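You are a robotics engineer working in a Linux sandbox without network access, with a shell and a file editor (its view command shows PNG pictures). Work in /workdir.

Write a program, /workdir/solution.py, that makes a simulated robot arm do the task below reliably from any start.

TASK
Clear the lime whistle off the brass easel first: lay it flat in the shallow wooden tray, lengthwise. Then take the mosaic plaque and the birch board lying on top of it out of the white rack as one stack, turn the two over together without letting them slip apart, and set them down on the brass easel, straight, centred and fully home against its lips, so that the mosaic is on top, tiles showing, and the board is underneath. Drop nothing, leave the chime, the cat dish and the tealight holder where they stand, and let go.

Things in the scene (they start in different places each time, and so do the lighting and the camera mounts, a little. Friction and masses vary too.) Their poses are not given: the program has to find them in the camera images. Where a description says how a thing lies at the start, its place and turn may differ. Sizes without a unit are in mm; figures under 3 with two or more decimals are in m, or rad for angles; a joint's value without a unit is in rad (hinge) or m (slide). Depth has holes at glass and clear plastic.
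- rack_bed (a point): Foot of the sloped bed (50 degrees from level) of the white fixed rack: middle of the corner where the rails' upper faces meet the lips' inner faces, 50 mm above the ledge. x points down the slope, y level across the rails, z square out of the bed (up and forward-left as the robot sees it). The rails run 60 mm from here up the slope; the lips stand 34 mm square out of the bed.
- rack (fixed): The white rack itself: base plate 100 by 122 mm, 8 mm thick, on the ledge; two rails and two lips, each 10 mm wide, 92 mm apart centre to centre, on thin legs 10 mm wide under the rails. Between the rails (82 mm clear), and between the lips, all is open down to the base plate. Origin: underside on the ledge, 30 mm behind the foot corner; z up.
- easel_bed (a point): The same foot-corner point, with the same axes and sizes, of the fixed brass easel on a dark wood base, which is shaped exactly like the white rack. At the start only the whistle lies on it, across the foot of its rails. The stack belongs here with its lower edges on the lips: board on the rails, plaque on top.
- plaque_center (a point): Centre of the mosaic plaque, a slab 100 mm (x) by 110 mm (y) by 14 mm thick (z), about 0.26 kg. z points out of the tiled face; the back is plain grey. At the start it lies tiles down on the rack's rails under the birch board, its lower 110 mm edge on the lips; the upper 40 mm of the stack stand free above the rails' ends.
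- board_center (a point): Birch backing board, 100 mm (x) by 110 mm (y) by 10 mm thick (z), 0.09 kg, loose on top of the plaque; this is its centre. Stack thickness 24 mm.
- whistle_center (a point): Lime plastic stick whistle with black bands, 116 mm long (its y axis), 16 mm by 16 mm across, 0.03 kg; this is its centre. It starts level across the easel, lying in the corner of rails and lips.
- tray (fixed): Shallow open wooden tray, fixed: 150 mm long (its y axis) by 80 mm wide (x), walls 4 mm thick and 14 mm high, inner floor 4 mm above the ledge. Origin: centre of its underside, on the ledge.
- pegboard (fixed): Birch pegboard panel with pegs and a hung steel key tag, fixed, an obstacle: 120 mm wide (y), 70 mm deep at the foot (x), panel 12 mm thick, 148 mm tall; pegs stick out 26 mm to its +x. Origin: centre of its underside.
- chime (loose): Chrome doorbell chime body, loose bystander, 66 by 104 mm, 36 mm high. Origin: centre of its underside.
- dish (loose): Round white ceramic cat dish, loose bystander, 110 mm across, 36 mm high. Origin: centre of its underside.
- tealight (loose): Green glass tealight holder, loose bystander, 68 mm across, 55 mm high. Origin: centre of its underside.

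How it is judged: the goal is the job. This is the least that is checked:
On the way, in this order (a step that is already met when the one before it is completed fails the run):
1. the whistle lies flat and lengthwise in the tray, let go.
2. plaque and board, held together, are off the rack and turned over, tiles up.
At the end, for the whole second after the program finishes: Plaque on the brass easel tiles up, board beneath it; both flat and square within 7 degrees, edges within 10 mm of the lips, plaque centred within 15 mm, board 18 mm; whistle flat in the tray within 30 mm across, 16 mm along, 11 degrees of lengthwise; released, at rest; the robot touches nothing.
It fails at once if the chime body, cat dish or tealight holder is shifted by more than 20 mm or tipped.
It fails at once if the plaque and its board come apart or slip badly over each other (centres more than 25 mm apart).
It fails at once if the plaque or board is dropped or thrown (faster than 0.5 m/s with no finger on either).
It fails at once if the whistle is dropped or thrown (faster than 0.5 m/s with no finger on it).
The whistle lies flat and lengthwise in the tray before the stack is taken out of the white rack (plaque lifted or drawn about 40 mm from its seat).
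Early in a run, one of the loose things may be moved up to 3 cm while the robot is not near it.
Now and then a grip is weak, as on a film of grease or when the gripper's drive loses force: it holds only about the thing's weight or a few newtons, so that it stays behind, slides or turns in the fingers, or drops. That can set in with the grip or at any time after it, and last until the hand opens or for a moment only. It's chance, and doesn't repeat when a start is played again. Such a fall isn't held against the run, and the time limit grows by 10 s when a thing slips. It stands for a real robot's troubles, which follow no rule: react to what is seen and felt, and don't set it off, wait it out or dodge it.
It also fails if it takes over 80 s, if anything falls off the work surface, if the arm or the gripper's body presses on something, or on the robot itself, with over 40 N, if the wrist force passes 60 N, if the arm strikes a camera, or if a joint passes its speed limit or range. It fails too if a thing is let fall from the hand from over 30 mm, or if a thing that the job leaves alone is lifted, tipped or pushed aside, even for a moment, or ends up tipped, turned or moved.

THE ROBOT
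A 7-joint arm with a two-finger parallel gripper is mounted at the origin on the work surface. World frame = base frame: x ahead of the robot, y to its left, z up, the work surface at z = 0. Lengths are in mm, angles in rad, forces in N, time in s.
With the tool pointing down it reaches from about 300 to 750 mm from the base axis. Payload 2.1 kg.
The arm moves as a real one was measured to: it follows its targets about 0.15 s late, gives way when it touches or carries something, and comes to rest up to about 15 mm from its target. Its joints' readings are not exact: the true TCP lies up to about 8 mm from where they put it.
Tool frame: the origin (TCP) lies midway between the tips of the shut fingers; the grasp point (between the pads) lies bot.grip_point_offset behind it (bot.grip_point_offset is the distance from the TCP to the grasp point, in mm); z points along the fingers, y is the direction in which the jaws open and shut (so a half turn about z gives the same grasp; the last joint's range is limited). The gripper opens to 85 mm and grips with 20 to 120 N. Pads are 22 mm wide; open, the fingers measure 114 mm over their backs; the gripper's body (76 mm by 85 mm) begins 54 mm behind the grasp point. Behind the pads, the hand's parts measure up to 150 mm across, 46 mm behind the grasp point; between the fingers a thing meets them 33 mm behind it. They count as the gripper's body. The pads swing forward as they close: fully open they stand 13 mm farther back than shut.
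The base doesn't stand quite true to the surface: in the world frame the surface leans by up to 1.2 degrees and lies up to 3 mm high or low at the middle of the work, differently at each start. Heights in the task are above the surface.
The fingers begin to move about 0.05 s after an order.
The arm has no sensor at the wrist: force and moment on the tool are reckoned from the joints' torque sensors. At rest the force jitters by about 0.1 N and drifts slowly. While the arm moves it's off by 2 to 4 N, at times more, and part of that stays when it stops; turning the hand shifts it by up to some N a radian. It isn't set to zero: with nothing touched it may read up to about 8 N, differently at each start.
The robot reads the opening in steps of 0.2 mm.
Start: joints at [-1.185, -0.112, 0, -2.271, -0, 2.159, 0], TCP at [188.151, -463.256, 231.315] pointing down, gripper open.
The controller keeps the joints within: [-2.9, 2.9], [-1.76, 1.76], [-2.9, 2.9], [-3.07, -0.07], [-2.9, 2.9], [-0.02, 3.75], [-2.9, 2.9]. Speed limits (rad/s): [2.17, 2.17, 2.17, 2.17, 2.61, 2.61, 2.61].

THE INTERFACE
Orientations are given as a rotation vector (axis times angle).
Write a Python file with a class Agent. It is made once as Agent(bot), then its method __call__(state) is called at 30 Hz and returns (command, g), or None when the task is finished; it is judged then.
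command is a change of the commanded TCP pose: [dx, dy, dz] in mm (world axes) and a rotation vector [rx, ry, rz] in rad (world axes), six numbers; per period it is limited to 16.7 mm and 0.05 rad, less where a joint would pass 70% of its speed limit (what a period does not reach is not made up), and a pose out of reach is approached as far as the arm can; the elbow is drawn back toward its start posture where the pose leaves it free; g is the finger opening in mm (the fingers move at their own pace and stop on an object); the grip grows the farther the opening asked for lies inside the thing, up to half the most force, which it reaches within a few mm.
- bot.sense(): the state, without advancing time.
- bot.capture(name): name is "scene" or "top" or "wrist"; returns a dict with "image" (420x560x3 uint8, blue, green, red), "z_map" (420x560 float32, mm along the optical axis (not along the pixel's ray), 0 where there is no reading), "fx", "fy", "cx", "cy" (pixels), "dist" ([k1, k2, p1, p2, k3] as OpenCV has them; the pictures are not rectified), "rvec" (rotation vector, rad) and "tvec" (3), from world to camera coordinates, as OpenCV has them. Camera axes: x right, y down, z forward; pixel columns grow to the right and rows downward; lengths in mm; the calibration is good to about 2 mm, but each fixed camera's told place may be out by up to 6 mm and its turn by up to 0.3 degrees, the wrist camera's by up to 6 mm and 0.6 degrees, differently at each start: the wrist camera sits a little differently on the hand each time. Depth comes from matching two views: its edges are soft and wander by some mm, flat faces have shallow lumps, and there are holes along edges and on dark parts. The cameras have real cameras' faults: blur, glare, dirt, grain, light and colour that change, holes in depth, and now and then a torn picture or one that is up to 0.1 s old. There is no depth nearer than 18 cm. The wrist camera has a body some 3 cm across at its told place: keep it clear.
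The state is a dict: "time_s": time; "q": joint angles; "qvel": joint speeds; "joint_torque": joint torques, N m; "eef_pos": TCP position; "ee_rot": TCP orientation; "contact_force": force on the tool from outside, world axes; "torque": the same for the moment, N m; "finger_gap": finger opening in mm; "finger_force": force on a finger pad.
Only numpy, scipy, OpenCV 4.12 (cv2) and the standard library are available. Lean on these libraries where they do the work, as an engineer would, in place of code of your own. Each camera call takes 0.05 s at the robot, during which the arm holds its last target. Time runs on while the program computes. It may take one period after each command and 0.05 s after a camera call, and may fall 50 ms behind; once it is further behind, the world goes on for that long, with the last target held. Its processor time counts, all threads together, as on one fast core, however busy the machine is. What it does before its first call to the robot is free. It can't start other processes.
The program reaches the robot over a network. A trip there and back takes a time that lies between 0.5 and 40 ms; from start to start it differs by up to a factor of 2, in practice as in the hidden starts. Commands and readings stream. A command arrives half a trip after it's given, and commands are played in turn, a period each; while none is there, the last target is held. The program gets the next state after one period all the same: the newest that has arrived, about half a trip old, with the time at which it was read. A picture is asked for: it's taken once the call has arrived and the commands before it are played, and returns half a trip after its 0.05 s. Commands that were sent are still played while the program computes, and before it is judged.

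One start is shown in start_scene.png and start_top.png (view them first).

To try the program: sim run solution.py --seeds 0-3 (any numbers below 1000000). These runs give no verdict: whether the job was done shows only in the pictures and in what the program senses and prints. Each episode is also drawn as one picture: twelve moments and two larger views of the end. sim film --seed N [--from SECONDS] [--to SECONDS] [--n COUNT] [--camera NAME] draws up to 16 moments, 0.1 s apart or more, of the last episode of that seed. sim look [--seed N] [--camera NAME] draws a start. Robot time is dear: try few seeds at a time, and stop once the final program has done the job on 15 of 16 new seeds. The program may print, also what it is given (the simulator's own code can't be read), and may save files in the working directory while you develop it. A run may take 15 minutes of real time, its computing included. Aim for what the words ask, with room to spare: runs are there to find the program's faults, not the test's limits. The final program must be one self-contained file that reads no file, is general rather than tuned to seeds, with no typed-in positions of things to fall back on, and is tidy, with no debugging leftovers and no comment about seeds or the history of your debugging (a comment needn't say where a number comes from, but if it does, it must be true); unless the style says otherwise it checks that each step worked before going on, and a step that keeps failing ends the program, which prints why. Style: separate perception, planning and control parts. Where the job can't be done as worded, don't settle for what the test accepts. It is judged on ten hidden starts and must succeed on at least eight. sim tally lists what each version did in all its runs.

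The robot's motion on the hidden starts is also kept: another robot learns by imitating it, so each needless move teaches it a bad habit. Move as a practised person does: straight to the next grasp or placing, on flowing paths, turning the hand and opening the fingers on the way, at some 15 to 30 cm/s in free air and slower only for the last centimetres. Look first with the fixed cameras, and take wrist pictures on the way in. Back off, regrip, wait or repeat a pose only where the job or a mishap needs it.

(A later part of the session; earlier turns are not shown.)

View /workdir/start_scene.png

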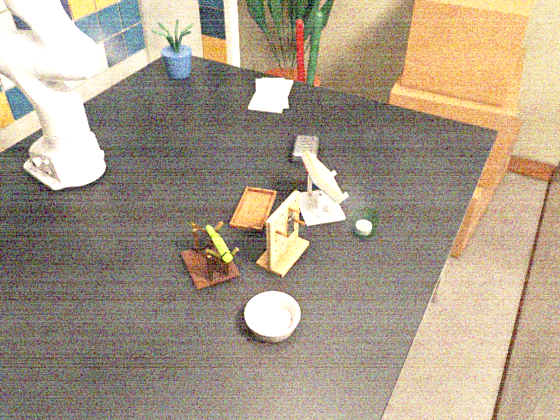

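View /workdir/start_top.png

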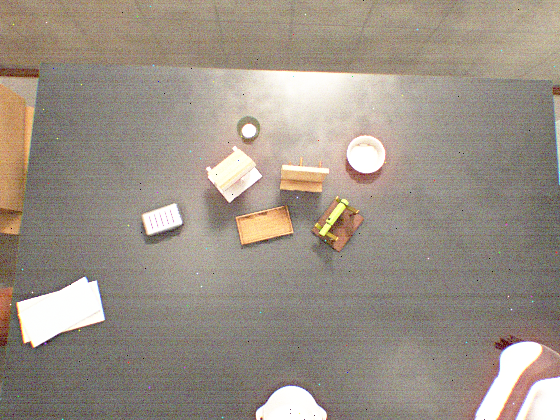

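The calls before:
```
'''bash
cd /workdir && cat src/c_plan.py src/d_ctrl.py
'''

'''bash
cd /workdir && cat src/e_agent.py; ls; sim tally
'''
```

```text


# ======================================================================================
# Planning
# ======================================================================================
# A pose is [x, y, z, tilt_x, tilt_y, turn]: the downward tool is turned about the vertical, then
# tilted. The turn is not wrapped, so a difference of poses says which way round the hand goes.

RATE = 30
DOWNWARD = Rotation.from_rotvec([np.pi, 0, 0])


def frame_of(pose):
    turn = Rotation.from_rotvec([0, 0, pose[5]])
    tilt = Rotation.from_rotvec([pose[3], pose[4], 0])
    return frame(pose[:3], (tilt * turn * DOWNWARD).as_rotvec())


def pose_of(T, near_turn=0.0):
    tilt = unit(np.cross(-UP, T[:3, 2])) * np.arccos(np.clip(-T[2, 2], -1, 1))
    turn = heading(frame(rotvec=-tilt) @ T)
    turn += 2 * np.pi * np.round((near_turn - turn) / (2 * np.pi))
    return np.r_[T[:3, 3], tilt[:2], turn]


def twist_between(T, goal):
    """The shift and the turn, in world axes, that take a frame to `goal`."""
    return np.r_[goal[:3, 3] - T[:3, 3], rotvec_of(goal @ inverse(T))]


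def twisted(T, twist):
    return frame(T[:3, 3] + twist[:3], twist[3:]) @ frame(-T[:3, 3]) @ T


def shifted(offset):
    return np.r_[offset, 0, 0, 0]


def stroke(change, speed, ramp, turn_speed=1.2):
    """Steps per period that make a change of pose, speeding up and slowing down over `ramp` s."""
    cruise = max(np.linalg.norm(change[:3]) / speed, np.linalg.norm(change[3:]) / turn_speed)
    profile = np.convolve(np.ones(int(cruise * RATE) + 1), np.hanning(int(ramp * RATE) + 2)[1:-1])
    return np.outer(profile / profile.sum(), change)


def overlay(*timed_strokes):
    """The sum of strokes, each given with the period in which it starts."""
    total = np.zeros((max(start + len(steps) for start, steps in timed_strokes), 6))
    for start, steps in timed_strokes:
        total[start:start + len(steps)] += steps
    return total


class Kinematics:
    """The arm's links, and the joint motion that its controller makes of a path."""
    LINKS = [frame(rotvec=(np.radians(twist), 0, 0)) @ frame((a, 0, d)) for a, d, twist in (
        (0, 333, 0), (0, 0, -90), (0, 316, 90), (82.5, 0, 90), (-82.5, 384, -90), (0, 0, 90),
        (88, 0, 90))]
    TOOL = frame((0, 0, 280.4))
    RANGE = np.array([[-2.9, 2.9], [-1.76, 1.76], [-2.9, 2.9], [-3.07, -0.07], [-2.9, 2.9],
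                      [-0.02, 3.75], [-2.9, 2.9]])
    SPEED = np.array([2.17] * 4 + [2.61] * 3)
    POSTURE_PULL = 0.02 * np.array([0, 1, 1, 1, 1, 1, 0])       # per period

    def __init__(self, posture):
        self.posture = np.array(posture)

    def forward(self, q):
        """Tool frame, joint origins, and the Jacobian in m and rad."""
        T, joints = np.eye(4), []
        for link, angle in zip(self.LINKS, q):
            T = T @ link @ frame(rotvec=(0, 0, angle))
            joints.append(T)
        T, joints = T @ self.TOOL, np.array(joints)
        axes, origins = joints[:, :3, 2], joints[:, :3, 3]
        return T, origins, np.c_[np.cross(axes, T[:3, 3] - origins) / 1000, axes].T

    def joint_step(self, q, J, twist, periods=1):
        """The change of the joints for a small motion of the tool, in mm and rad."""
        drift = periods * self.POSTURE_PULL * (self.posture - q)
        error = np.r_[twist[:3] / 1000, twist[3:]] - J @ drift
        return drift + J.T @ np.linalg.solve(J @ J.T + 1e-4 * np.eye(6), error)

    def follow(self, q, frames, periods):
        """Joint angles, joint origins and dexterity along tool frames that are `periods` apart."""
        track = []
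        for goal in frames:
            for pull in (periods, 0):
                T, origins, J = self.forward(q)
                q = q + self.joint_step(q, J, twist_between(T, goal), pull)
            track.append((q, origins, np.linalg.svd(J, compute_uv=False)[-1]))
        return [np.array(column) for column in zip(*track)]

    def room(self, q):
        """Distance of each joint from the ends of its range."""
        return np.minimum(q - self.RANGE[:, 0], self.RANGE[:, 1] - q)


def whistle_grasp(pitch=0.0):
    """Tool frame in the whistle's: fingertips across it, coming in along its x axis."""
    tool = np.array([[0, 0, 1, 6.0], [1, 0, 0, 0], [0, 1, 0, 0], [0, 0, 0, 1]])
    return frame(rotvec=(0, pitch, 0)) @ tool


def stack_grasp(skew=0.0):
    """Tool frame in the stack's: pads on both faces, coming in over the upper edge."""
    tool = np.array([[0, 0, 1, PAD_MIDDLE], [1, 0, 0, 0], [0, 1, 0, 0], [0, 0, 0, 1]])
    return frame((-28, 0, 0), (0, 0, skew)) @ tool


# A pick and place: the tool's frame in the thing's and its turn for taking, its frame in the
# fixture's and its turn for putting, and the last joint's angle where it joins the other move.
Move = namedtuple("Move", "cost hold take_turn put put_turn joint")

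NO_LOAD = np.zeros((0, 4))
TURNED_OVER = frame(rotvec=(np.pi, 0, 0))
IN_TRAY = frame((0, 0, TRAY_FLOOR + WHISTLE_THICKNESS / 2), (0, np.pi / 2, 0))


class Planner:
    """Chooses grasps and paths for a layout."""
    # Balls (x, y, z, radius) in the tool frame around the fingers, the body and the camera.
    HAND = np.array([(0, s * y, z, r) for s in (-1, 1) for y, z, r in
                     ((14, -8, 12), (33, -10, 12), (30, -35, 18), (42, -70, 27))]
                    + [(0, 0, -100, 50), (0, 0, -150, 50), (0, 0, -205, 55), (-84, 0, -142, 22),
                       (-55, 0, -155, 25)], float)
    WRIST_RADIUS = 65.0
    MARGIN = 28.0

    def __init__(self, layout, kinematics):
        self.layout = layout
        self.kinematics = kinematics

    def _balls(self, tool, origins, load=NO_LOAD):
        balls = np.vstack([self.HAND, load])
        wrist = [origins[6], origins[4], 0.75 * origins[4] + 0.25 * origins[3]]
        return (np.vstack([transform(tool, balls[:, :3]), wrist]),
                np.r_[balls[:, 3], [self.WRIST_RADIUS] * 3])

    def _clearances(self, centres, radii):
        """Least distance of each set of balls from the clutter, the easel and the rack."""
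        flat = centres.reshape(-1, 3)
        gaps = [self.layout.clutter_distance(flat)]
        gaps += [shape.distance(transform(inverse(T), flat))[0] for T, shape in self.layout.stands()]
        return np.array([(gap.reshape(centres.shape[:2]) - radii).min(1) for gap in gaps]).T

    def options(self, q, tool, own_stand=None):
        """The ways to take a tool frame, half turns apart, as (cost, pose, last joint's angle)."""
        start = pose_of(self.kinematics.forward(q)[0])
        goal = pose_of(tool, start[5])
        goal[5] -= np.pi * np.round((goal[5] - start[5]) / np.pi)
        way = [frame_of(start + (goal - start) * min(u, 1)) for u in np.linspace(0.08, 1.3, 14)]
        joints, origins, dexterity = self.kinematics.follow(q, way, 8)
        strain = (200 * max(0.1 - dexterity[-5:].min(), 0)
                  + 20 * np.maximum(0.2 - self.kinematics.room(joints[-5:])[:, :6].min(), 0)
                  + 20 * max(joints[-5:, 5].max() - 3.05, 0))      # keep the wrist bent one way
        found = []
        for half_turns in range(-2, 3):
            pose, last = goal + (0, 0, 0, 0, 0, half_turns * np.pi), joints[-1, 6] - half_turns * np.pi
            if abs(last) < 3.0:
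                centres, radii = self._balls(frame_of(pose), origins[-1])
                gaps = self._clearances(centres[None], radii)[0]
                if own_stand is not None:
                    gaps = np.delete(gaps, 1 + own_stand)
                cost = strain + 30 * max(abs(last) - 2.55, 0) + 0.3 * max(self.MARGIN - gaps.min(), 0)
                found.append((cost, pose, last))
        return found

    def stack_moves(self, q):
        """The ways to take the stack from the rack and put it on the easel the other way up."""
        rack, easel = self.layout["rack"] @ STACK_SEAT, self.layout["easel"] @ STACK_SEAT
        moves = []
        for skew in np.radians([0, 8, -8, 16, -16]):
            takes = self.options(q, rack @ stack_grasp(skew), own_stand=1)
            puts = self.options(q, easel @ stack_grasp(-skew), own_stand=0)
            for (cost_a, take, joint), (cost_b, put, _) in itertools.product(takes, puts):
                hold = inverse(rack) @ frame_of(take)
                if (frame_of(put) @ inverse(hold))[:3, 2] @ easel[:3, 2] < 0:
                    moves.append(Move(cost_a + cost_b + 4 * abs(skew), hold, take[5],
                                      STACK_SEAT @ TURNED_OVER @ hold, put[5], joint))
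        return moves

    def whistle_moves(self, q, whistle, seated):
        """The ways to take the whistle, from the easel's corner or from elsewhere, to the tray."""
        tray = self.layout["tray"]
        puts = self.options(q, tray @ IN_TRAY @ whistle_grasp())
        moves = []
        for pitch in np.radians([0, 10, 20] if seated else [0, 15, -15]):
            takes = self.options(q, whistle @ whistle_grasp(pitch), 0 if seated else None)
            for (cost_a, take, first), (cost_b, put, last) in itertools.product(takes, puts):
                cost = cost_a + cost_b + 5 * abs(pitch) + 0.6 * abs(first - q[6]) + abs(last - first)
                moves.append(Move(cost, inverse(whistle) @ frame_of(take), take[5],
                                  inverse(tray) @ frame_of(put), put[5], last))
        return moves

    def choose(self, q, whistle, seated):
        """The pair of moves, for the whistle and the stack, with the least strain and turning."""
        pairs = list(itertools.product(self.whistle_moves(q, whistle, seated), self.stack_moves(q)))
        if not pairs:
            raise StepFailed("no grasp lies within the arm's range")
        return min(pairs, key=lambda p: p[0].cost + p[1].cost + abs(p[0].joint - p[1].joint))

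    def path(self, q, start, goal, leave, approach, load=NO_LOAD):
        """Steps from `start` out along `leave`, over what is in the way, and in along `approach`."""
        candidates = []
        for rise in (0, 30, 55, 80, 120):
            steps = self._shape_path(start, goal, leave, approach, rise, 1.0)
            intrusion, haste = self._check(q, start, steps, ((start, leave), (goal, -approach)), load)
            candidates.append((intrusion + 0.06 * rise, rise, haste))
            if intrusion < 1.5:
                break
        _, rise, haste = min(candidates)
        DBG("path", np.array(candidates).ravel())
        return self._shape_path(start, goal, leave, approach, rise, min(0.55 / haste, 1.0))

    @staticmethod
    def _shape_path(start, goal, leave, approach, rise, pace):
        out = stroke(shifted(leave), 130, 0.45)
        across = stroke(goal - start - shifted(leave + approach), 280 * pace, 0.7, 1.25 * pace)
        up = stroke(shifted(rise * UP), 180, 0.5)
        inward = stroke(shifted(approach), 110, 0.65)
        set_off = len(out) // 2 if np.any(leave) else 0
        arrive = set_off + max(len(across), len(up))
        descent = 6 if rise else 0      # come down only once the way across is nearly made
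        return overlay((0, out), (set_off, across), (max(set_off - 4, 0), up),
                       (arrive + descent - len(up), -up), (max(arrive + descent - 16, set_off), inward))

    def _check(self, q, start, steps, lanes, load):
        """How far a path cuts into the margins, and its highest share of a joint's speed limit.

        A lane is a pose and a line from it, along which the hand is meant to pass close to a stand.
        The margin to that stand grows with the distance from the lane.
        """
        periods = 3
        poses = start + np.cumsum(steps, 0)[periods - 1::periods]
        frames = [frame_of(pose) for pose in poses]
        joints, origins, _ = self.kinematics.follow(q, frames, periods)
        balls = [self._balls(T, o, load) for T, o in zip(frames, origins)]
        gaps = self._clearances(np.array([centres for centres, _ in balls]), balls[0][1])
        wanted = np.tile(np.minimum(self.MARGIN, gaps[[0, -1]].min(0)), (len(poses), 1))
        for i, (stand, _) in enumerate(self.layout.stands()):
            ends = [(end, line) for end, line in lanes if np.linalg.norm(end[:2] - stand[:2, 3]) < 80]
            if ends:
                astray = np.min([self._distance_from_lane(poses, *lane) for lane in ends], 0)
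                wanted[:, 1 + i] = np.where(astray < 10, -np.inf, np.minimum(astray - 10, self.MARGIN))
        speeds = np.abs(np.diff(joints, axis=0)) * RATE / periods / self.kinematics.SPEED
        return np.linalg.norm(np.maximum(wanted - gaps, 0)), max(speeds.max(), 0.01)

    @staticmethod
    def _distance_from_lane(poses, end, line):
        offset = poses[:, :3] - end[:3]
        sideways = offset - np.outer(np.maximum(offset @ unit(line), 0), unit(line))
        return np.linalg.norm(sideways, axis=1) + 50 * np.linalg.norm(poses[:, 3:] - end[3:], axis=1)


def load_balls(thing_in_tool, extent, radius):
    """Balls in the tool frame around a held slab or stick of the given half sizes."""
    x, y = np.meshgrid(*[np.linspace(-e, e, int(2 * e / 25) + 1) for e in extent])
    centres = transform(thing_in_tool, np.c_[x.ravel(), y.ravel(), np.zeros(x.size)])
    return np.c_[centres, np.full(x.size, radius)]


# ======================================================================================
# Control
# ======================================================================================

class Arm:
    """Plays strokes. Commands lead by the joints' friction, and by whatever error still remains."""
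    DELAY, LAG = 0.11, 0.048    # the arm follows after a delay and two lags, in s
    PLAY = np.array([0.004, 0.003, 0.002, 0.005, 0.028, 0.02, 0.033])  # friction's hold on each joint
    CORRECTION_TIME = 0.3
    CORRECTION_LIMIT = np.array([25, 25, 25, 0.2, 0.2, 0.3])

    def __init__(self, state, kinematics):
        self.state = state
        self.kinematics = kinematics
        self.pose = pose_of(self.tool)      # where the strokes have got to
        self.steps = np.zeros((0, 6))       # the rest of them
        self.opening = 85.0
        self.corrected = np.eye(3)          # projects onto the directions in which errors are corrected
        self.offset = np.zeros(6)
        self.directions = np.zeros(7)
        self.commanded = self.tool
        self.sent = deque([(-np.inf, self.pose)], maxlen=20)
        self.expected = [self.pose.copy(), self.pose.copy()]
        self.forces = deque([state["contact_force"]], maxlen=3)

    @property
    def tool(self):
        return frame(self.state["eef_pos"], self.state["ee_rot"])

    @property
    def measured(self):
        return pose_of(self.tool, self.pose[5])

    @property
    def goal(self):
        return self.pose + self.steps.sum(0)

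    @property
    def force(self):
        return np.median(self.forces, 0)

    @property
    def gap(self):
        return self.state["finger_gap"]

    @property
    def grip(self):
        return self.state["finger_force"]

    @property
    def time_left(self):
        return len(self.steps) / RATE

    def is_near(self, distance, angle):
        error = self.goal - self.measured
        return np.linalg.norm(error[:3]) < distance and np.linalg.norm(error[3:]) < angle

    def add(self, steps):
        self.steps = overlay((0, self.steps), (0, steps))

    def aim(self, tool):
        """Bend the rest of the motion so that it ends at a tool frame."""
        self.add(stroke(pose_of(tool, self.goal[5]) - self.goal, 120, 0.35))

    def hurry(self):
        """Make two steps in the next period."""
        if len(self.steps) > 1:
            self.steps = np.vstack([self.steps[:2].sum(0), self.steps[2:]])

    def give_way(self, *directions):
        """Leave errors along these perpendicular directions alone, as where the hand touches."""
        self.corrected = np.eye(3) - sum(np.outer(d, d) for d in directions)

    def brake(self):
        self.steps = self.steps[:6] * np.linspace(0.85, 0.1, 6)[:len(self.steps), None]

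    def unload(self):
        """Stop, and stop pressing: stay where the arm is."""
        self.steps = stroke(self.measured - self.pose, 100, 0.1)

    def update(self, state):
        before, now = self.state["time_s"], state["time_s"]
        self.state = state
        if now <= before:
            return
        self.forces.append(state["contact_force"])
        times, dt = np.linspace(before, now, int(min(now - before, 0.5) / 0.008) + 2, retstep=True)
        for t in times[1:]:
            target = next((pose for when, pose in reversed(self.sent) if when <= t - self.DELAY),
                          self.sent[0][1])
            for stage in self.expected:
                stage += (target - stage) * (1 - np.exp(-dt / self.LAG))
                target = stage
        error = np.clip(self.expected[1] - self.measured, -self.CORRECTION_LIMIT, self.CORRECTION_LIMIT)
        change = (error - self.offset) * (1 - np.exp(-min(now - before, 0.07) / self.CORRECTION_TIME))
        self.offset += np.r_[self.corrected @ change[:3], change[3:]]

    def next_command(self):
        q, kinematics = self.state["q"], self.kinematics
        J = kinematics.forward(q)[2]
        if len(self.steps):
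            ahead = twist_between(frame_of(self.pose), frame_of(self.pose + self.steps[:4].mean(0)))
            turning = np.clip(kinematics.joint_step(q, J, ahead) / 0.002, -0.35, 0.35)
            self.directions = np.clip(self.directions + turning, -1, 1)
            self.pose, self.steps = self.pose + self.steps[0], self.steps[1:]
        lead = J @ (self.PLAY * self.directions) * (1000, 1000, 1000, 1, 1, 1)
        change = twist_between(self.commanded, twisted(frame_of(self.pose + self.offset), lead))
        # Stay inside the robot's own limits, because what they cut off is lost.
        haste = np.abs(kinematics.joint_step(q, J, change)) * RATE / kinematics.SPEED
        change /= max(np.linalg.norm(change[:3]) / 16, np.linalg.norm(change[3:]) / 0.049,
                      haste.max() / 0.62, 1)
        self.commanded = twisted(self.commanded, change)
        self.sent.append((self.state["time_s"], pose_of(twisted(self.commanded, -lead), self.pose[5])))
        return change, self.opening
```

```text


# ======================================================================================
# The job
# ======================================================================================

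class Agent:
    """Runs the job. Its steps are generators that yield once per control period."""
    TRIES = 4
    FIRM_GRIP = 30.0
    BLOCKED = 30.0                  # a force on the tool that no step needs
    LOOKS = (1.6, 1.15, 0.85, 0.7)  # wrist pictures, in s before the end of a path; two are spares
    SHUT, WHISTLE_OPENING, TRAY_OPENING, STACK_OPENING = 4.0, 42.0, 32.0, 56.0

    def __init__(self, bot):
        self.bot = bot
        self.camera = WristCamera(bot)
        self.arm = self.layout = self.planner = None
        self.carrying = None        # thickness of the thing in the hand
        self.held = None            # the gripped stack's frame in the tool's
        self.grip_check = None
        self.job = self._job()

    def __call__(self, state):
        if self.arm is None:
            self.arm = Arm(state, Kinematics(state["q"]))
        self.arm.update(state)
        try:
            next(self.job)
        except StopIteration:
            return None
        except (StepFailed, Mishap) as reason:
            print(f"Stopped: {reason}.")
            return None
        self.arm.update(self.bot.sense())
        return self.arm.next_command()

    def _job(self):
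        self.camera.look(calibrate=True)
        self._survey()
        move = yield from self._clear_easel()
        yield from self._turn_stack_over(move)

    def _survey(self):
        for tries_left in reversed(range(self.TRIES)):
            try:
                self.layout = Layout([self.bot.capture("top") for _ in range(3)],
                                     [self.bot.capture("scene")])
                break
            except Mishap:
                if not tries_left:
                    raise
        self.planner = Planner(self.layout, self.arm.kinematics)

    # ----- Motion shared by the steps ---------------------------------------------------

    def _tick(self):
        yield
        arm = self.arm
        if self.carrying and arm.gap < self.carrying - 5:
            self.carrying = None
            raise Mishap("it slipped out of the fingers")
        if np.linalg.norm(arm.force) > self.BLOCKED:
            arm.unload()
            for _ in range(RATE // 2):
                yield
            raise Mishap("the hand ran into something")

    def _wait(self, seconds, until=lambda: False):
        for _ in range(round(seconds * RATE)):
            if until():
                return
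            yield from self._tick()

    def _run(self, time_left=0.0):
        while self.arm.time_left > time_left:
            yield from self._tick()

    def _go(self, goal, leave, approach, load=NO_LOAD):
        arm = self.arm
        arm.give_way()
        arm.add(self.planner.path(arm.state["q"], arm.goal, goal, leave, approach, load))

    def _shift(self, offset, speed, ramp=0.45):
        self.arm.give_way()
        self.arm.add(stroke(shifted(offset), speed, ramp))
        yield from self._run()

    def _look(self, **options):
        """A wrist picture on the move; a double step before and after makes up for its pause."""
        self.arm.hurry()
        yield from self._tick()
        view = self.camera.look(**options)
        self.arm.hurry()
        return view

    def _home_in(self, measure, steer, looks=LOOKS, **options):
        """Steer by what `measure` finds in wrist pictures, until two agree. Returns the last aim."""
        found, best = [], None
        for time_left in looks:
            yield from self._run(time_left)
            seen = measure((yield from self._look(**options)))
            if seen is not None:
                found.append(seen)
                agreed = consensus(found)
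                best = medoid(found) if agreed is None else agreed
                steer(best)
                if agreed is not None:
                    break
        return best

    def _pick_up(self, thickness, set_off):
        """Grip a thing and set off with it. If the grip does not hold, go back and grip anew."""
        arm = self.arm
        yield from self._run()
        yield from self._wait(0.4, lambda: arm.is_near(4.5, 0.035))
        DBG("close", arm.goal - arm.measured)
        grasp = arm.goal
        for _ in range(self.TRIES):
            arm.give_way(arm.tool[:3, 1])
            arm.opening = self.SHUT
            yield from self._wait(0.8, lambda: arm.grip > self.FIRM_GRIP)
            yield from self._wait(0.07)
            DBG("closed", arm.gap, arm.grip, arm.goal - arm.measured)
            if not thickness - 4 < arm.gap < thickness + 6:
                raise Mishap("the fingers did not close on it")
            if arm.grip > self.FIRM_GRIP:
                self.carrying = thickness
                set_off()
                yield from self._wait(0.7, lambda: arm.grip < self.FIRM_GRIP)
                if arm.grip > self.FIRM_GRIP and not (self.grip_check and (yield from self._stack_moved())):
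                    return
                arm.steps = stroke(grasp - arm.pose, 150, 0.25)
                yield from self._run()
                yield from self._wait(0.5, lambda: arm.is_near(4.5, 0.035))
            print("The grip is weak; gripping anew.")
            yield from self._release(thickness + 16)
        raise Mishap("the grip stays weak")

    def _release(self, opening):
        arm = self.arm
        self.carrying, arm.opening = None, opening
        yield from self._wait(0.6, lambda: arm.gap > opening - 6)

    def _touch(self, direction, force, surfaces):
        """End the path by moving on slowly until `force` resists. Returns whether it did."""
        arm = self.arm
        yield from self._run(0.35)
        arm.add(stroke(shifted(32 * direction), 26, 0.3))
        yield from self._wait(0.25)
        arm.give_way(*surfaces)
        free = arm.force

        def touching():
            return (free - arm.force) @ direction > force

        yield from self._wait(arm.time_left + 0.2, touching)
        touched = touching()
        DBG("touch", touched, arm.force - free, arm.pose - arm.measured)
        arm.unload()
        return touched

    # ----- The whistle ------------------------------------------------------------------

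    def _clear_easel(self):
        """Lay the whistle in the tray and set off for the stack. Returns the stack's move."""
        whistle, seated = self.layout["easel"] @ WHISTLE_SEAT, True
        for tries_left in reversed(range(self.TRIES)):
            move, stack_move = self.planner.choose(self.arm.state["q"], whistle, seated)
            DBG("plan", move.cost, move.take_turn, move.put_turn, stack_move.cost, stack_move.take_turn, stack_move.put_turn, np.degrees(np.arcsin([move.hold[2, 2], stack_move.hold[1, 2]])))
            try:
                if self._is_in_tray(whistle):
                    self._reach_for_stack(stack_move, leave=np.zeros(3))
                else:
                    yield from self._take_whistle(whistle, seated, move)
                    yield from self._lay_whistle(move)
                    self._reach_for_stack(stack_move, leave=75 * UP)
                    yield from self._check_whistle()
                return stack_move
            except Mishap as mishap:
                if not tries_left:
                    raise StepFailed(f"the whistle is not in the tray: {mishap}")
                print(f"Whistle: {mishap}; trying again.")
                DBG("MISHAP", mishap)
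            whistle, seated = yield from self._find_whistle()

    def _take_whistle(self, whistle, seated, move):
        arm, layout = self.arm, self.layout
        in_easel = inverse(layout["easel"]) @ whistle

        def on_easel(view):
            easel = measure_fixture(view, LOADED_EASEL, layout["easel"])
            if easel is None:
                return None
            layout["easel"] = easel
            return measure_whistle(view, easel @ in_easel, np.zeros(6))

        def elsewhere(view):
            seen = locate_whistle(view, layout.surface)
            if seen is not None and seen[:3, 1] @ whistle[:3, 1] < 0:
                seen = seen @ TURNED_OVER
            return seen

        def set_off():
            self._go(pose_of(self._over_tray(move), move.put_turn),
                     60 * unit(UP - 0.7 * arm.tool[:3, 2]), -65 * UP,
                     load_balls(inverse(move.hold), (0, 50), 11))

        grasp = whistle @ move.hold
        self._go(pose_of(grasp, move.take_turn), np.zeros(3), 85 * grasp[:3, 2])
        arm.opening = self.WHISTLE_OPENING
        yield from self._home_in(on_easel if seated else elsewhere,
                                 lambda seen: arm.aim(seen @ move.hold), calibrate=True)
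        yield from self._pick_up(WHISTLE_THICKNESS, set_off)

    def _over_tray(self, move):
        """The tool frame that holds the whistle just over the tray's floor."""
        return frame(9 * UP) @ self.layout["tray"] @ move.put

    def _lay_whistle(self, move):
        arm, layout = self.arm, self.layout

        def steer(tray):
            layout["tray"] = tray
            arm.aim(self._over_tray(move))

        yield from self._home_in(lambda view: measure_fixture(view, TRAY, layout["tray"]), steer,
                                 held_boxes=[whistle_box(inverse(move.hold))])
        if not (yield from self._touch(-UP, 2.5, [UP])):
            raise StepFailed("the hand does not feel the tray's floor")
        yield from self._release(self.TRAY_OPENING)

    def _is_in_tray(self, whistle):
        T = inverse(self.layout["tray"]) @ whistle
        DBG("in tray", T[:3, 3], T[:3, 1])
        return (abs(T[0, 3]) < 24 and abs(T[1, 3]) < 13 and T[2, 3] < 22
                and abs(T[1, 1]) > np.cos(np.radians(8)))

    def _check_whistle(self):
        yield from self._wait(0.75)
        self.arm.opening = self.STACK_OPENING
        for _ in range(3):
            view = yield from self._look()
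            seen = measure_fixture(view, TRAY, self.layout["tray"])
            tray = self.layout["tray"] if seen is None else seen
            whistle = measure_whistle(view, tray @ IN_TRAY, (0, 0, 16, 0.12, 0, 0))
            if whistle is not None and self._is_in_tray(self.layout["tray"] @ inverse(tray) @ whistle):
                return
            yield from self._wait(0.1)
        raise Mishap("it does not lie straight in the tray")

    def _find_whistle(self):
        """Back off and look for the whistle. Returns its frame and whether it is in the easel."""
        arm, layout = self.arm, self.layout
        arm.brake()
        if self.carrying and arm.goal[2] > 90:
            raise StepFailed("the hand is blocked while it carries the whistle")
        self.carrying, arm.opening = None, self.WHISTLE_OPENING
        for offset in (50 * unit(UP - arm.tool[:3, 2]), (-80, 0, 70),
                       (0, -np.copysign(180, arm.goal[1]), 0)):
            yield from self._shift(offset, 220)
            yield from self._wait(0.3)
            for look in (self.camera.look, lambda: survey_view(self.bot.capture("top")),
                         lambda: survey_view(self.bot.capture("scene"))):
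                whistle = locate_whistle(look(), layout.surface)
                if whistle is None:
                    continue
                x, y, z = transform(inverse(layout["easel"] @ WHISTLE_SEAT), whistle[:3, 3])
                if np.hypot(x, z) < 20 and abs(y) < 25:
                    return layout["easel"] @ WHISTLE_SEAT @ frame((0, y, 0)), True
                return whistle, False
        raise StepFailed("the whistle is not to be seen")

    # ----- The stack --------------------------------------------------------------------
    # The stack's frame has z out of the board, so on the easel it is the seat's turned over.

    def _reach_for_stack(self, move, leave):
        seat = self._seat("rack")
        self._go(pose_of(seat @ move.hold, move.take_turn), leave, 85 * seat[:3, 0])

    def _turn_stack_over(self, move):
        """Carry the stack from the rack to the easel. The hand is already on its way to the rack."""
        stand = "rack"
        for tries_left in reversed(range(self.TRIES)):
            try:
                if stand == "easel":
                    yield from self._lift_stack_on_easel(move)
                else:
                    yield from self._take_stack(move)
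                    yield from self._bring_stack_in()
                yield from self._seat_stack()
                yield from self._check_stack()
                return
            except Mishap as mishap:
                if not tries_left:
                    raise StepFailed(f"the stack is not on the easel: {mishap}")
                print(f"Stack: {mishap}; trying again.")
                DBG("MISHAP", mishap)
            stand = yield from self._return_to_stack(move)

    def _seat(self, stand):
        """The stack's frame when it is fully home on the "easel" or in the "rack"."""
        seat = self.layout[stand] @ STACK_SEAT
        return seat @ TURNED_OVER if stand == "easel" else seat

    def _measure_stack(self, view, stand, leeway):
        """Measure a stand anew, and the stack on it. Returns the stack's frame or None."""
        seen = measure_fixture(view, LOADED_RACK, self.layout[stand])
        if seen is None:
            return None
        self.layout[stand] = seen
        return measure_stack(view, self._seat(stand), leeway)

    def _approach_stack(self, move, stand):
        """Home in on the stack. Returns its frame."""
        self.arm.opening = self.STACK_OPENING
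        stack = yield from self._home_in(
            lambda view: self._measure_stack(view, stand, (1.5, 12, 0.5, 0, 0, 0.005)),
            lambda seen: self.arm.aim(frame(1.5 * (self.layout[stand] @ BED)[:3, 2]) @ seen @ move.hold),
            calibrate=True)
        if stack is None:
            raise Mishap("the wrist camera does not find it")
        return stack

    def _note_hold(self, stack, hold):
        """Record where the hand really came to grip the stack, and how it looks there."""
        x, y, _ = transform(inverse(stack), self.arm.tool[:3, 3]) - hold[:3, 3]
        self.held = inverse(frame((x, y, 0)) @ hold)
        self.grip_check = GripCheck(self.camera.look(), self.held)

    def _stack_moved(self):
        """Whether two pictures running show that the stack has moved in the fingers."""
        for _ in range(2):
            if not self.grip_check.has_moved((yield from self._look())):
                return False
        return True

    def _take_stack(self, move):
        """Grip the stack and draw it out of the rack."""
        layout = self.layout
        stack = yield from self._approach_stack(move, "rack")

        def set_off():
            self._note_hold(stack, move.hold)
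            layout.rack_loaded = False
            self._go(pose_of(self._over_easel(), move.put_turn),
                     (layout["rack"] @ BED)[:3, :3] @ (-70, 0, 16), -70 * UP,
                     load_balls(self.held, (42, 47), 14))

        yield from self._pick_up(STACK_THICKNESS, set_off)

    def _over_easel(self):
        """The tool frame that holds the stack just short of the lips and just over the rails."""
        return self._seat("easel") @ frame((-10, 0, -3)) @ inverse(self.held)

    def _slipped_hold(self):
        """The stack's frame in the tool's if the top camera shows it turned or off centre, else None."""
        tool = self.arm.tool
        seen = locate_held_stack(self.layout.top_view(self.bot.capture("top")), tool, self.held)
        if seen is None:
            return None
        change = inverse(self.held) @ seen
        return seen if abs(heading(change)) > np.radians(7) or abs(change[1, 3]) > 9 else None

    def _bring_stack_in(self):
        """Home in on the easel. If the stack has slipped in the fingers, pause to allow for it."""
        arm, layout = self.arm, self.layout

        def steer(easel):
            layout["easel"] = easel
            arm.aim(self._over_easel())

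        yield from self._home_in(lambda view: measure_fixture(view, STAND, layout["easel"]), steer,
                                 self.LOOKS[:2], held_boxes=[stack_box(self.held)])
        yield from self._run(0.9)
        arm.hurry()
        yield from self._tick()
        if self._slipped_hold() is None:
            arm.hurry()
            return
        print("The stack has slipped in the fingers; measuring it anew.")
        hover = 55 * UP
        arm.steps = stroke(arm.goal + shifted(hover) - arm.pose, 150, 0.3)
        for _ in range(self.TRIES):     # in a weak grip it may go on turning as the hand turns
            yield from self._run()
            yield from self._wait(0.35)
            seen = self._slipped_hold()
            if seen is None:
                break
            self.held = seen
            arm.aim(frame(hover) @ self._over_easel())
        arm.add(stroke(shifted(-hover), 90, 0.6))

    def _lift_stack_on_easel(self, move):
        """Grip the stack where it lies amiss on the easel, and bring it over the middle."""
        arm = self.arm
        stack = yield from self._approach_stack(move, "easel")

        def set_off():
            self._note_hold(stack, move.hold)
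            arm.give_way()
            arm.add(stroke(shifted((self.layout["easel"] @ BED)[:3, :3] @ (-20, 0, 8)), 80, 0.35))

        yield from self._pick_up(STACK_THICKNESS, set_off)
        arm.add(stroke(pose_of(self._over_easel(), arm.goal[5]) - arm.goal, 50, 0.6))

    def _seat_stack(self):
        """Slide the stack home against the lips, let go and draw back."""
        arm, bed = self.arm, (self.layout["easel"] @ BED)[:3, :3]
        yield from self._touch(unit(bed @ (1, 0, -0.3)), 6, [bed[:, 0], bed[:, 2]])
        DBG("seat", (inverse(self._seat("easel")) @ arm.tool @ self.held)[:3, 3])
        if abs((inverse(self._seat("easel")) @ arm.tool @ self.held)[2, 3]) > 20:
            raise StepFailed("the stack does not come down onto the easel's rails")
        yield from self._release(self.STACK_OPENING)
        yield from self._shift(bed @ (-100, 0, 8), 190, 0.5)

    def _stack_offset(self, stand):
        """The stack's frame in that of its seat, or None if it is not seen there."""
        for _ in range(3):
            stack = self._measure_stack((yield from self._look()), stand, (8, 16, 2, 0, 0, 0.06))
            if stack is not None:
                return inverse(self._seat(stand)) @ stack
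        return None

    def _check_stack(self):
        for _ in range(2):
            T = yield from self._stack_offset("easel")
            if (T is not None and T[0, 3] > -7 and abs(T[1, 3]) < 10
                    and np.linalg.norm(rotvec_of(T)) < 0.09):
                return
        raise Mishap("it does not lie centred and home on the easel")

    def _return_to_stack(self, move):
        """Draw back, find the stack and reach for it again. Returns the stand it is on."""
        arm, layout = self.arm, self.layout
        arm.brake()
        distance, stand = min((np.linalg.norm(self._seat(name)[:3, 3] - arm.tool[:3, 3]), name)
                              for name in ("rack", "easel"))
        if arm.grip > 1 and distance > 45:
            raise StepFailed("the stack has come apart or is caught, so the hand stays shut")
        yield from self._release(self.STACK_OPENING)
        approach = 100 * self._seat(stand)[:3, 0]
        take = pose_of(self._seat(stand) @ move.hold, arm.goal[5])
        arm.give_way()
        arm.add(stroke(take - shifted(approach) - arm.goal, 190, 0.45))
        yield from self._run()
        if (yield from self._stack_offset(stand)) is None:
            raise StepFailed("the stack has fallen, and cannot be picked up as one")
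        layout.rack_loaded = stand == "rack"
        arm.add(stroke(shifted(approach), 90, 0.6))
        return stand
cap.py
data
dev.py
ed.py
ex.py
go.sh
idf.py
idg.py
ik.py
ik2.py
ik3.py
k.py
lag.py
lib.py
mk.py
out.txt
p0.py
p1.py
pics
show.py
solution.py
src
start_scene.png
start_top.png
t1.py
t2.py
t3.py
t4.py
t5.py
t6.py
t7.py
t8.py
t9.py
trace.py
v.py
v2.py
v3.py
version 1, cap.py: 8 runs, on seeds 0-7; peak wrist force 0 N, highest fall 0 mm, largest shift of a thing to be left alone 0 mm
version 2, ex.py: 1 runs, on seeds 0; peak wrist force 2 N, highest fall 0 mm, largest shift of a thing to be left alone 0 mm
version 3, dev.py: 1 runs, on seeds 0; peak wrist force 13 N, highest fall 0 mm, largest shift of a thing to be left alone 0 mm
version 4, dev.py: 1 runs, on seeds 1; peak wrist force 24 N, highest fall 14 mm, largest shift of a thing to be left alone 0 mm
version 5, dev.py: 3 runs, on seeds 1-3; peak wrist force 23 N, highest fall 1 mm, largest shift of a thing to be left alone 0 mm
version 6, dev.py: 5 runs, on seeds 1,4-7; peak wrist force 14 N, highest fall 0 mm, largest shift of a thing to be left alone 0 mm
The program as it stands hasn't run.
```

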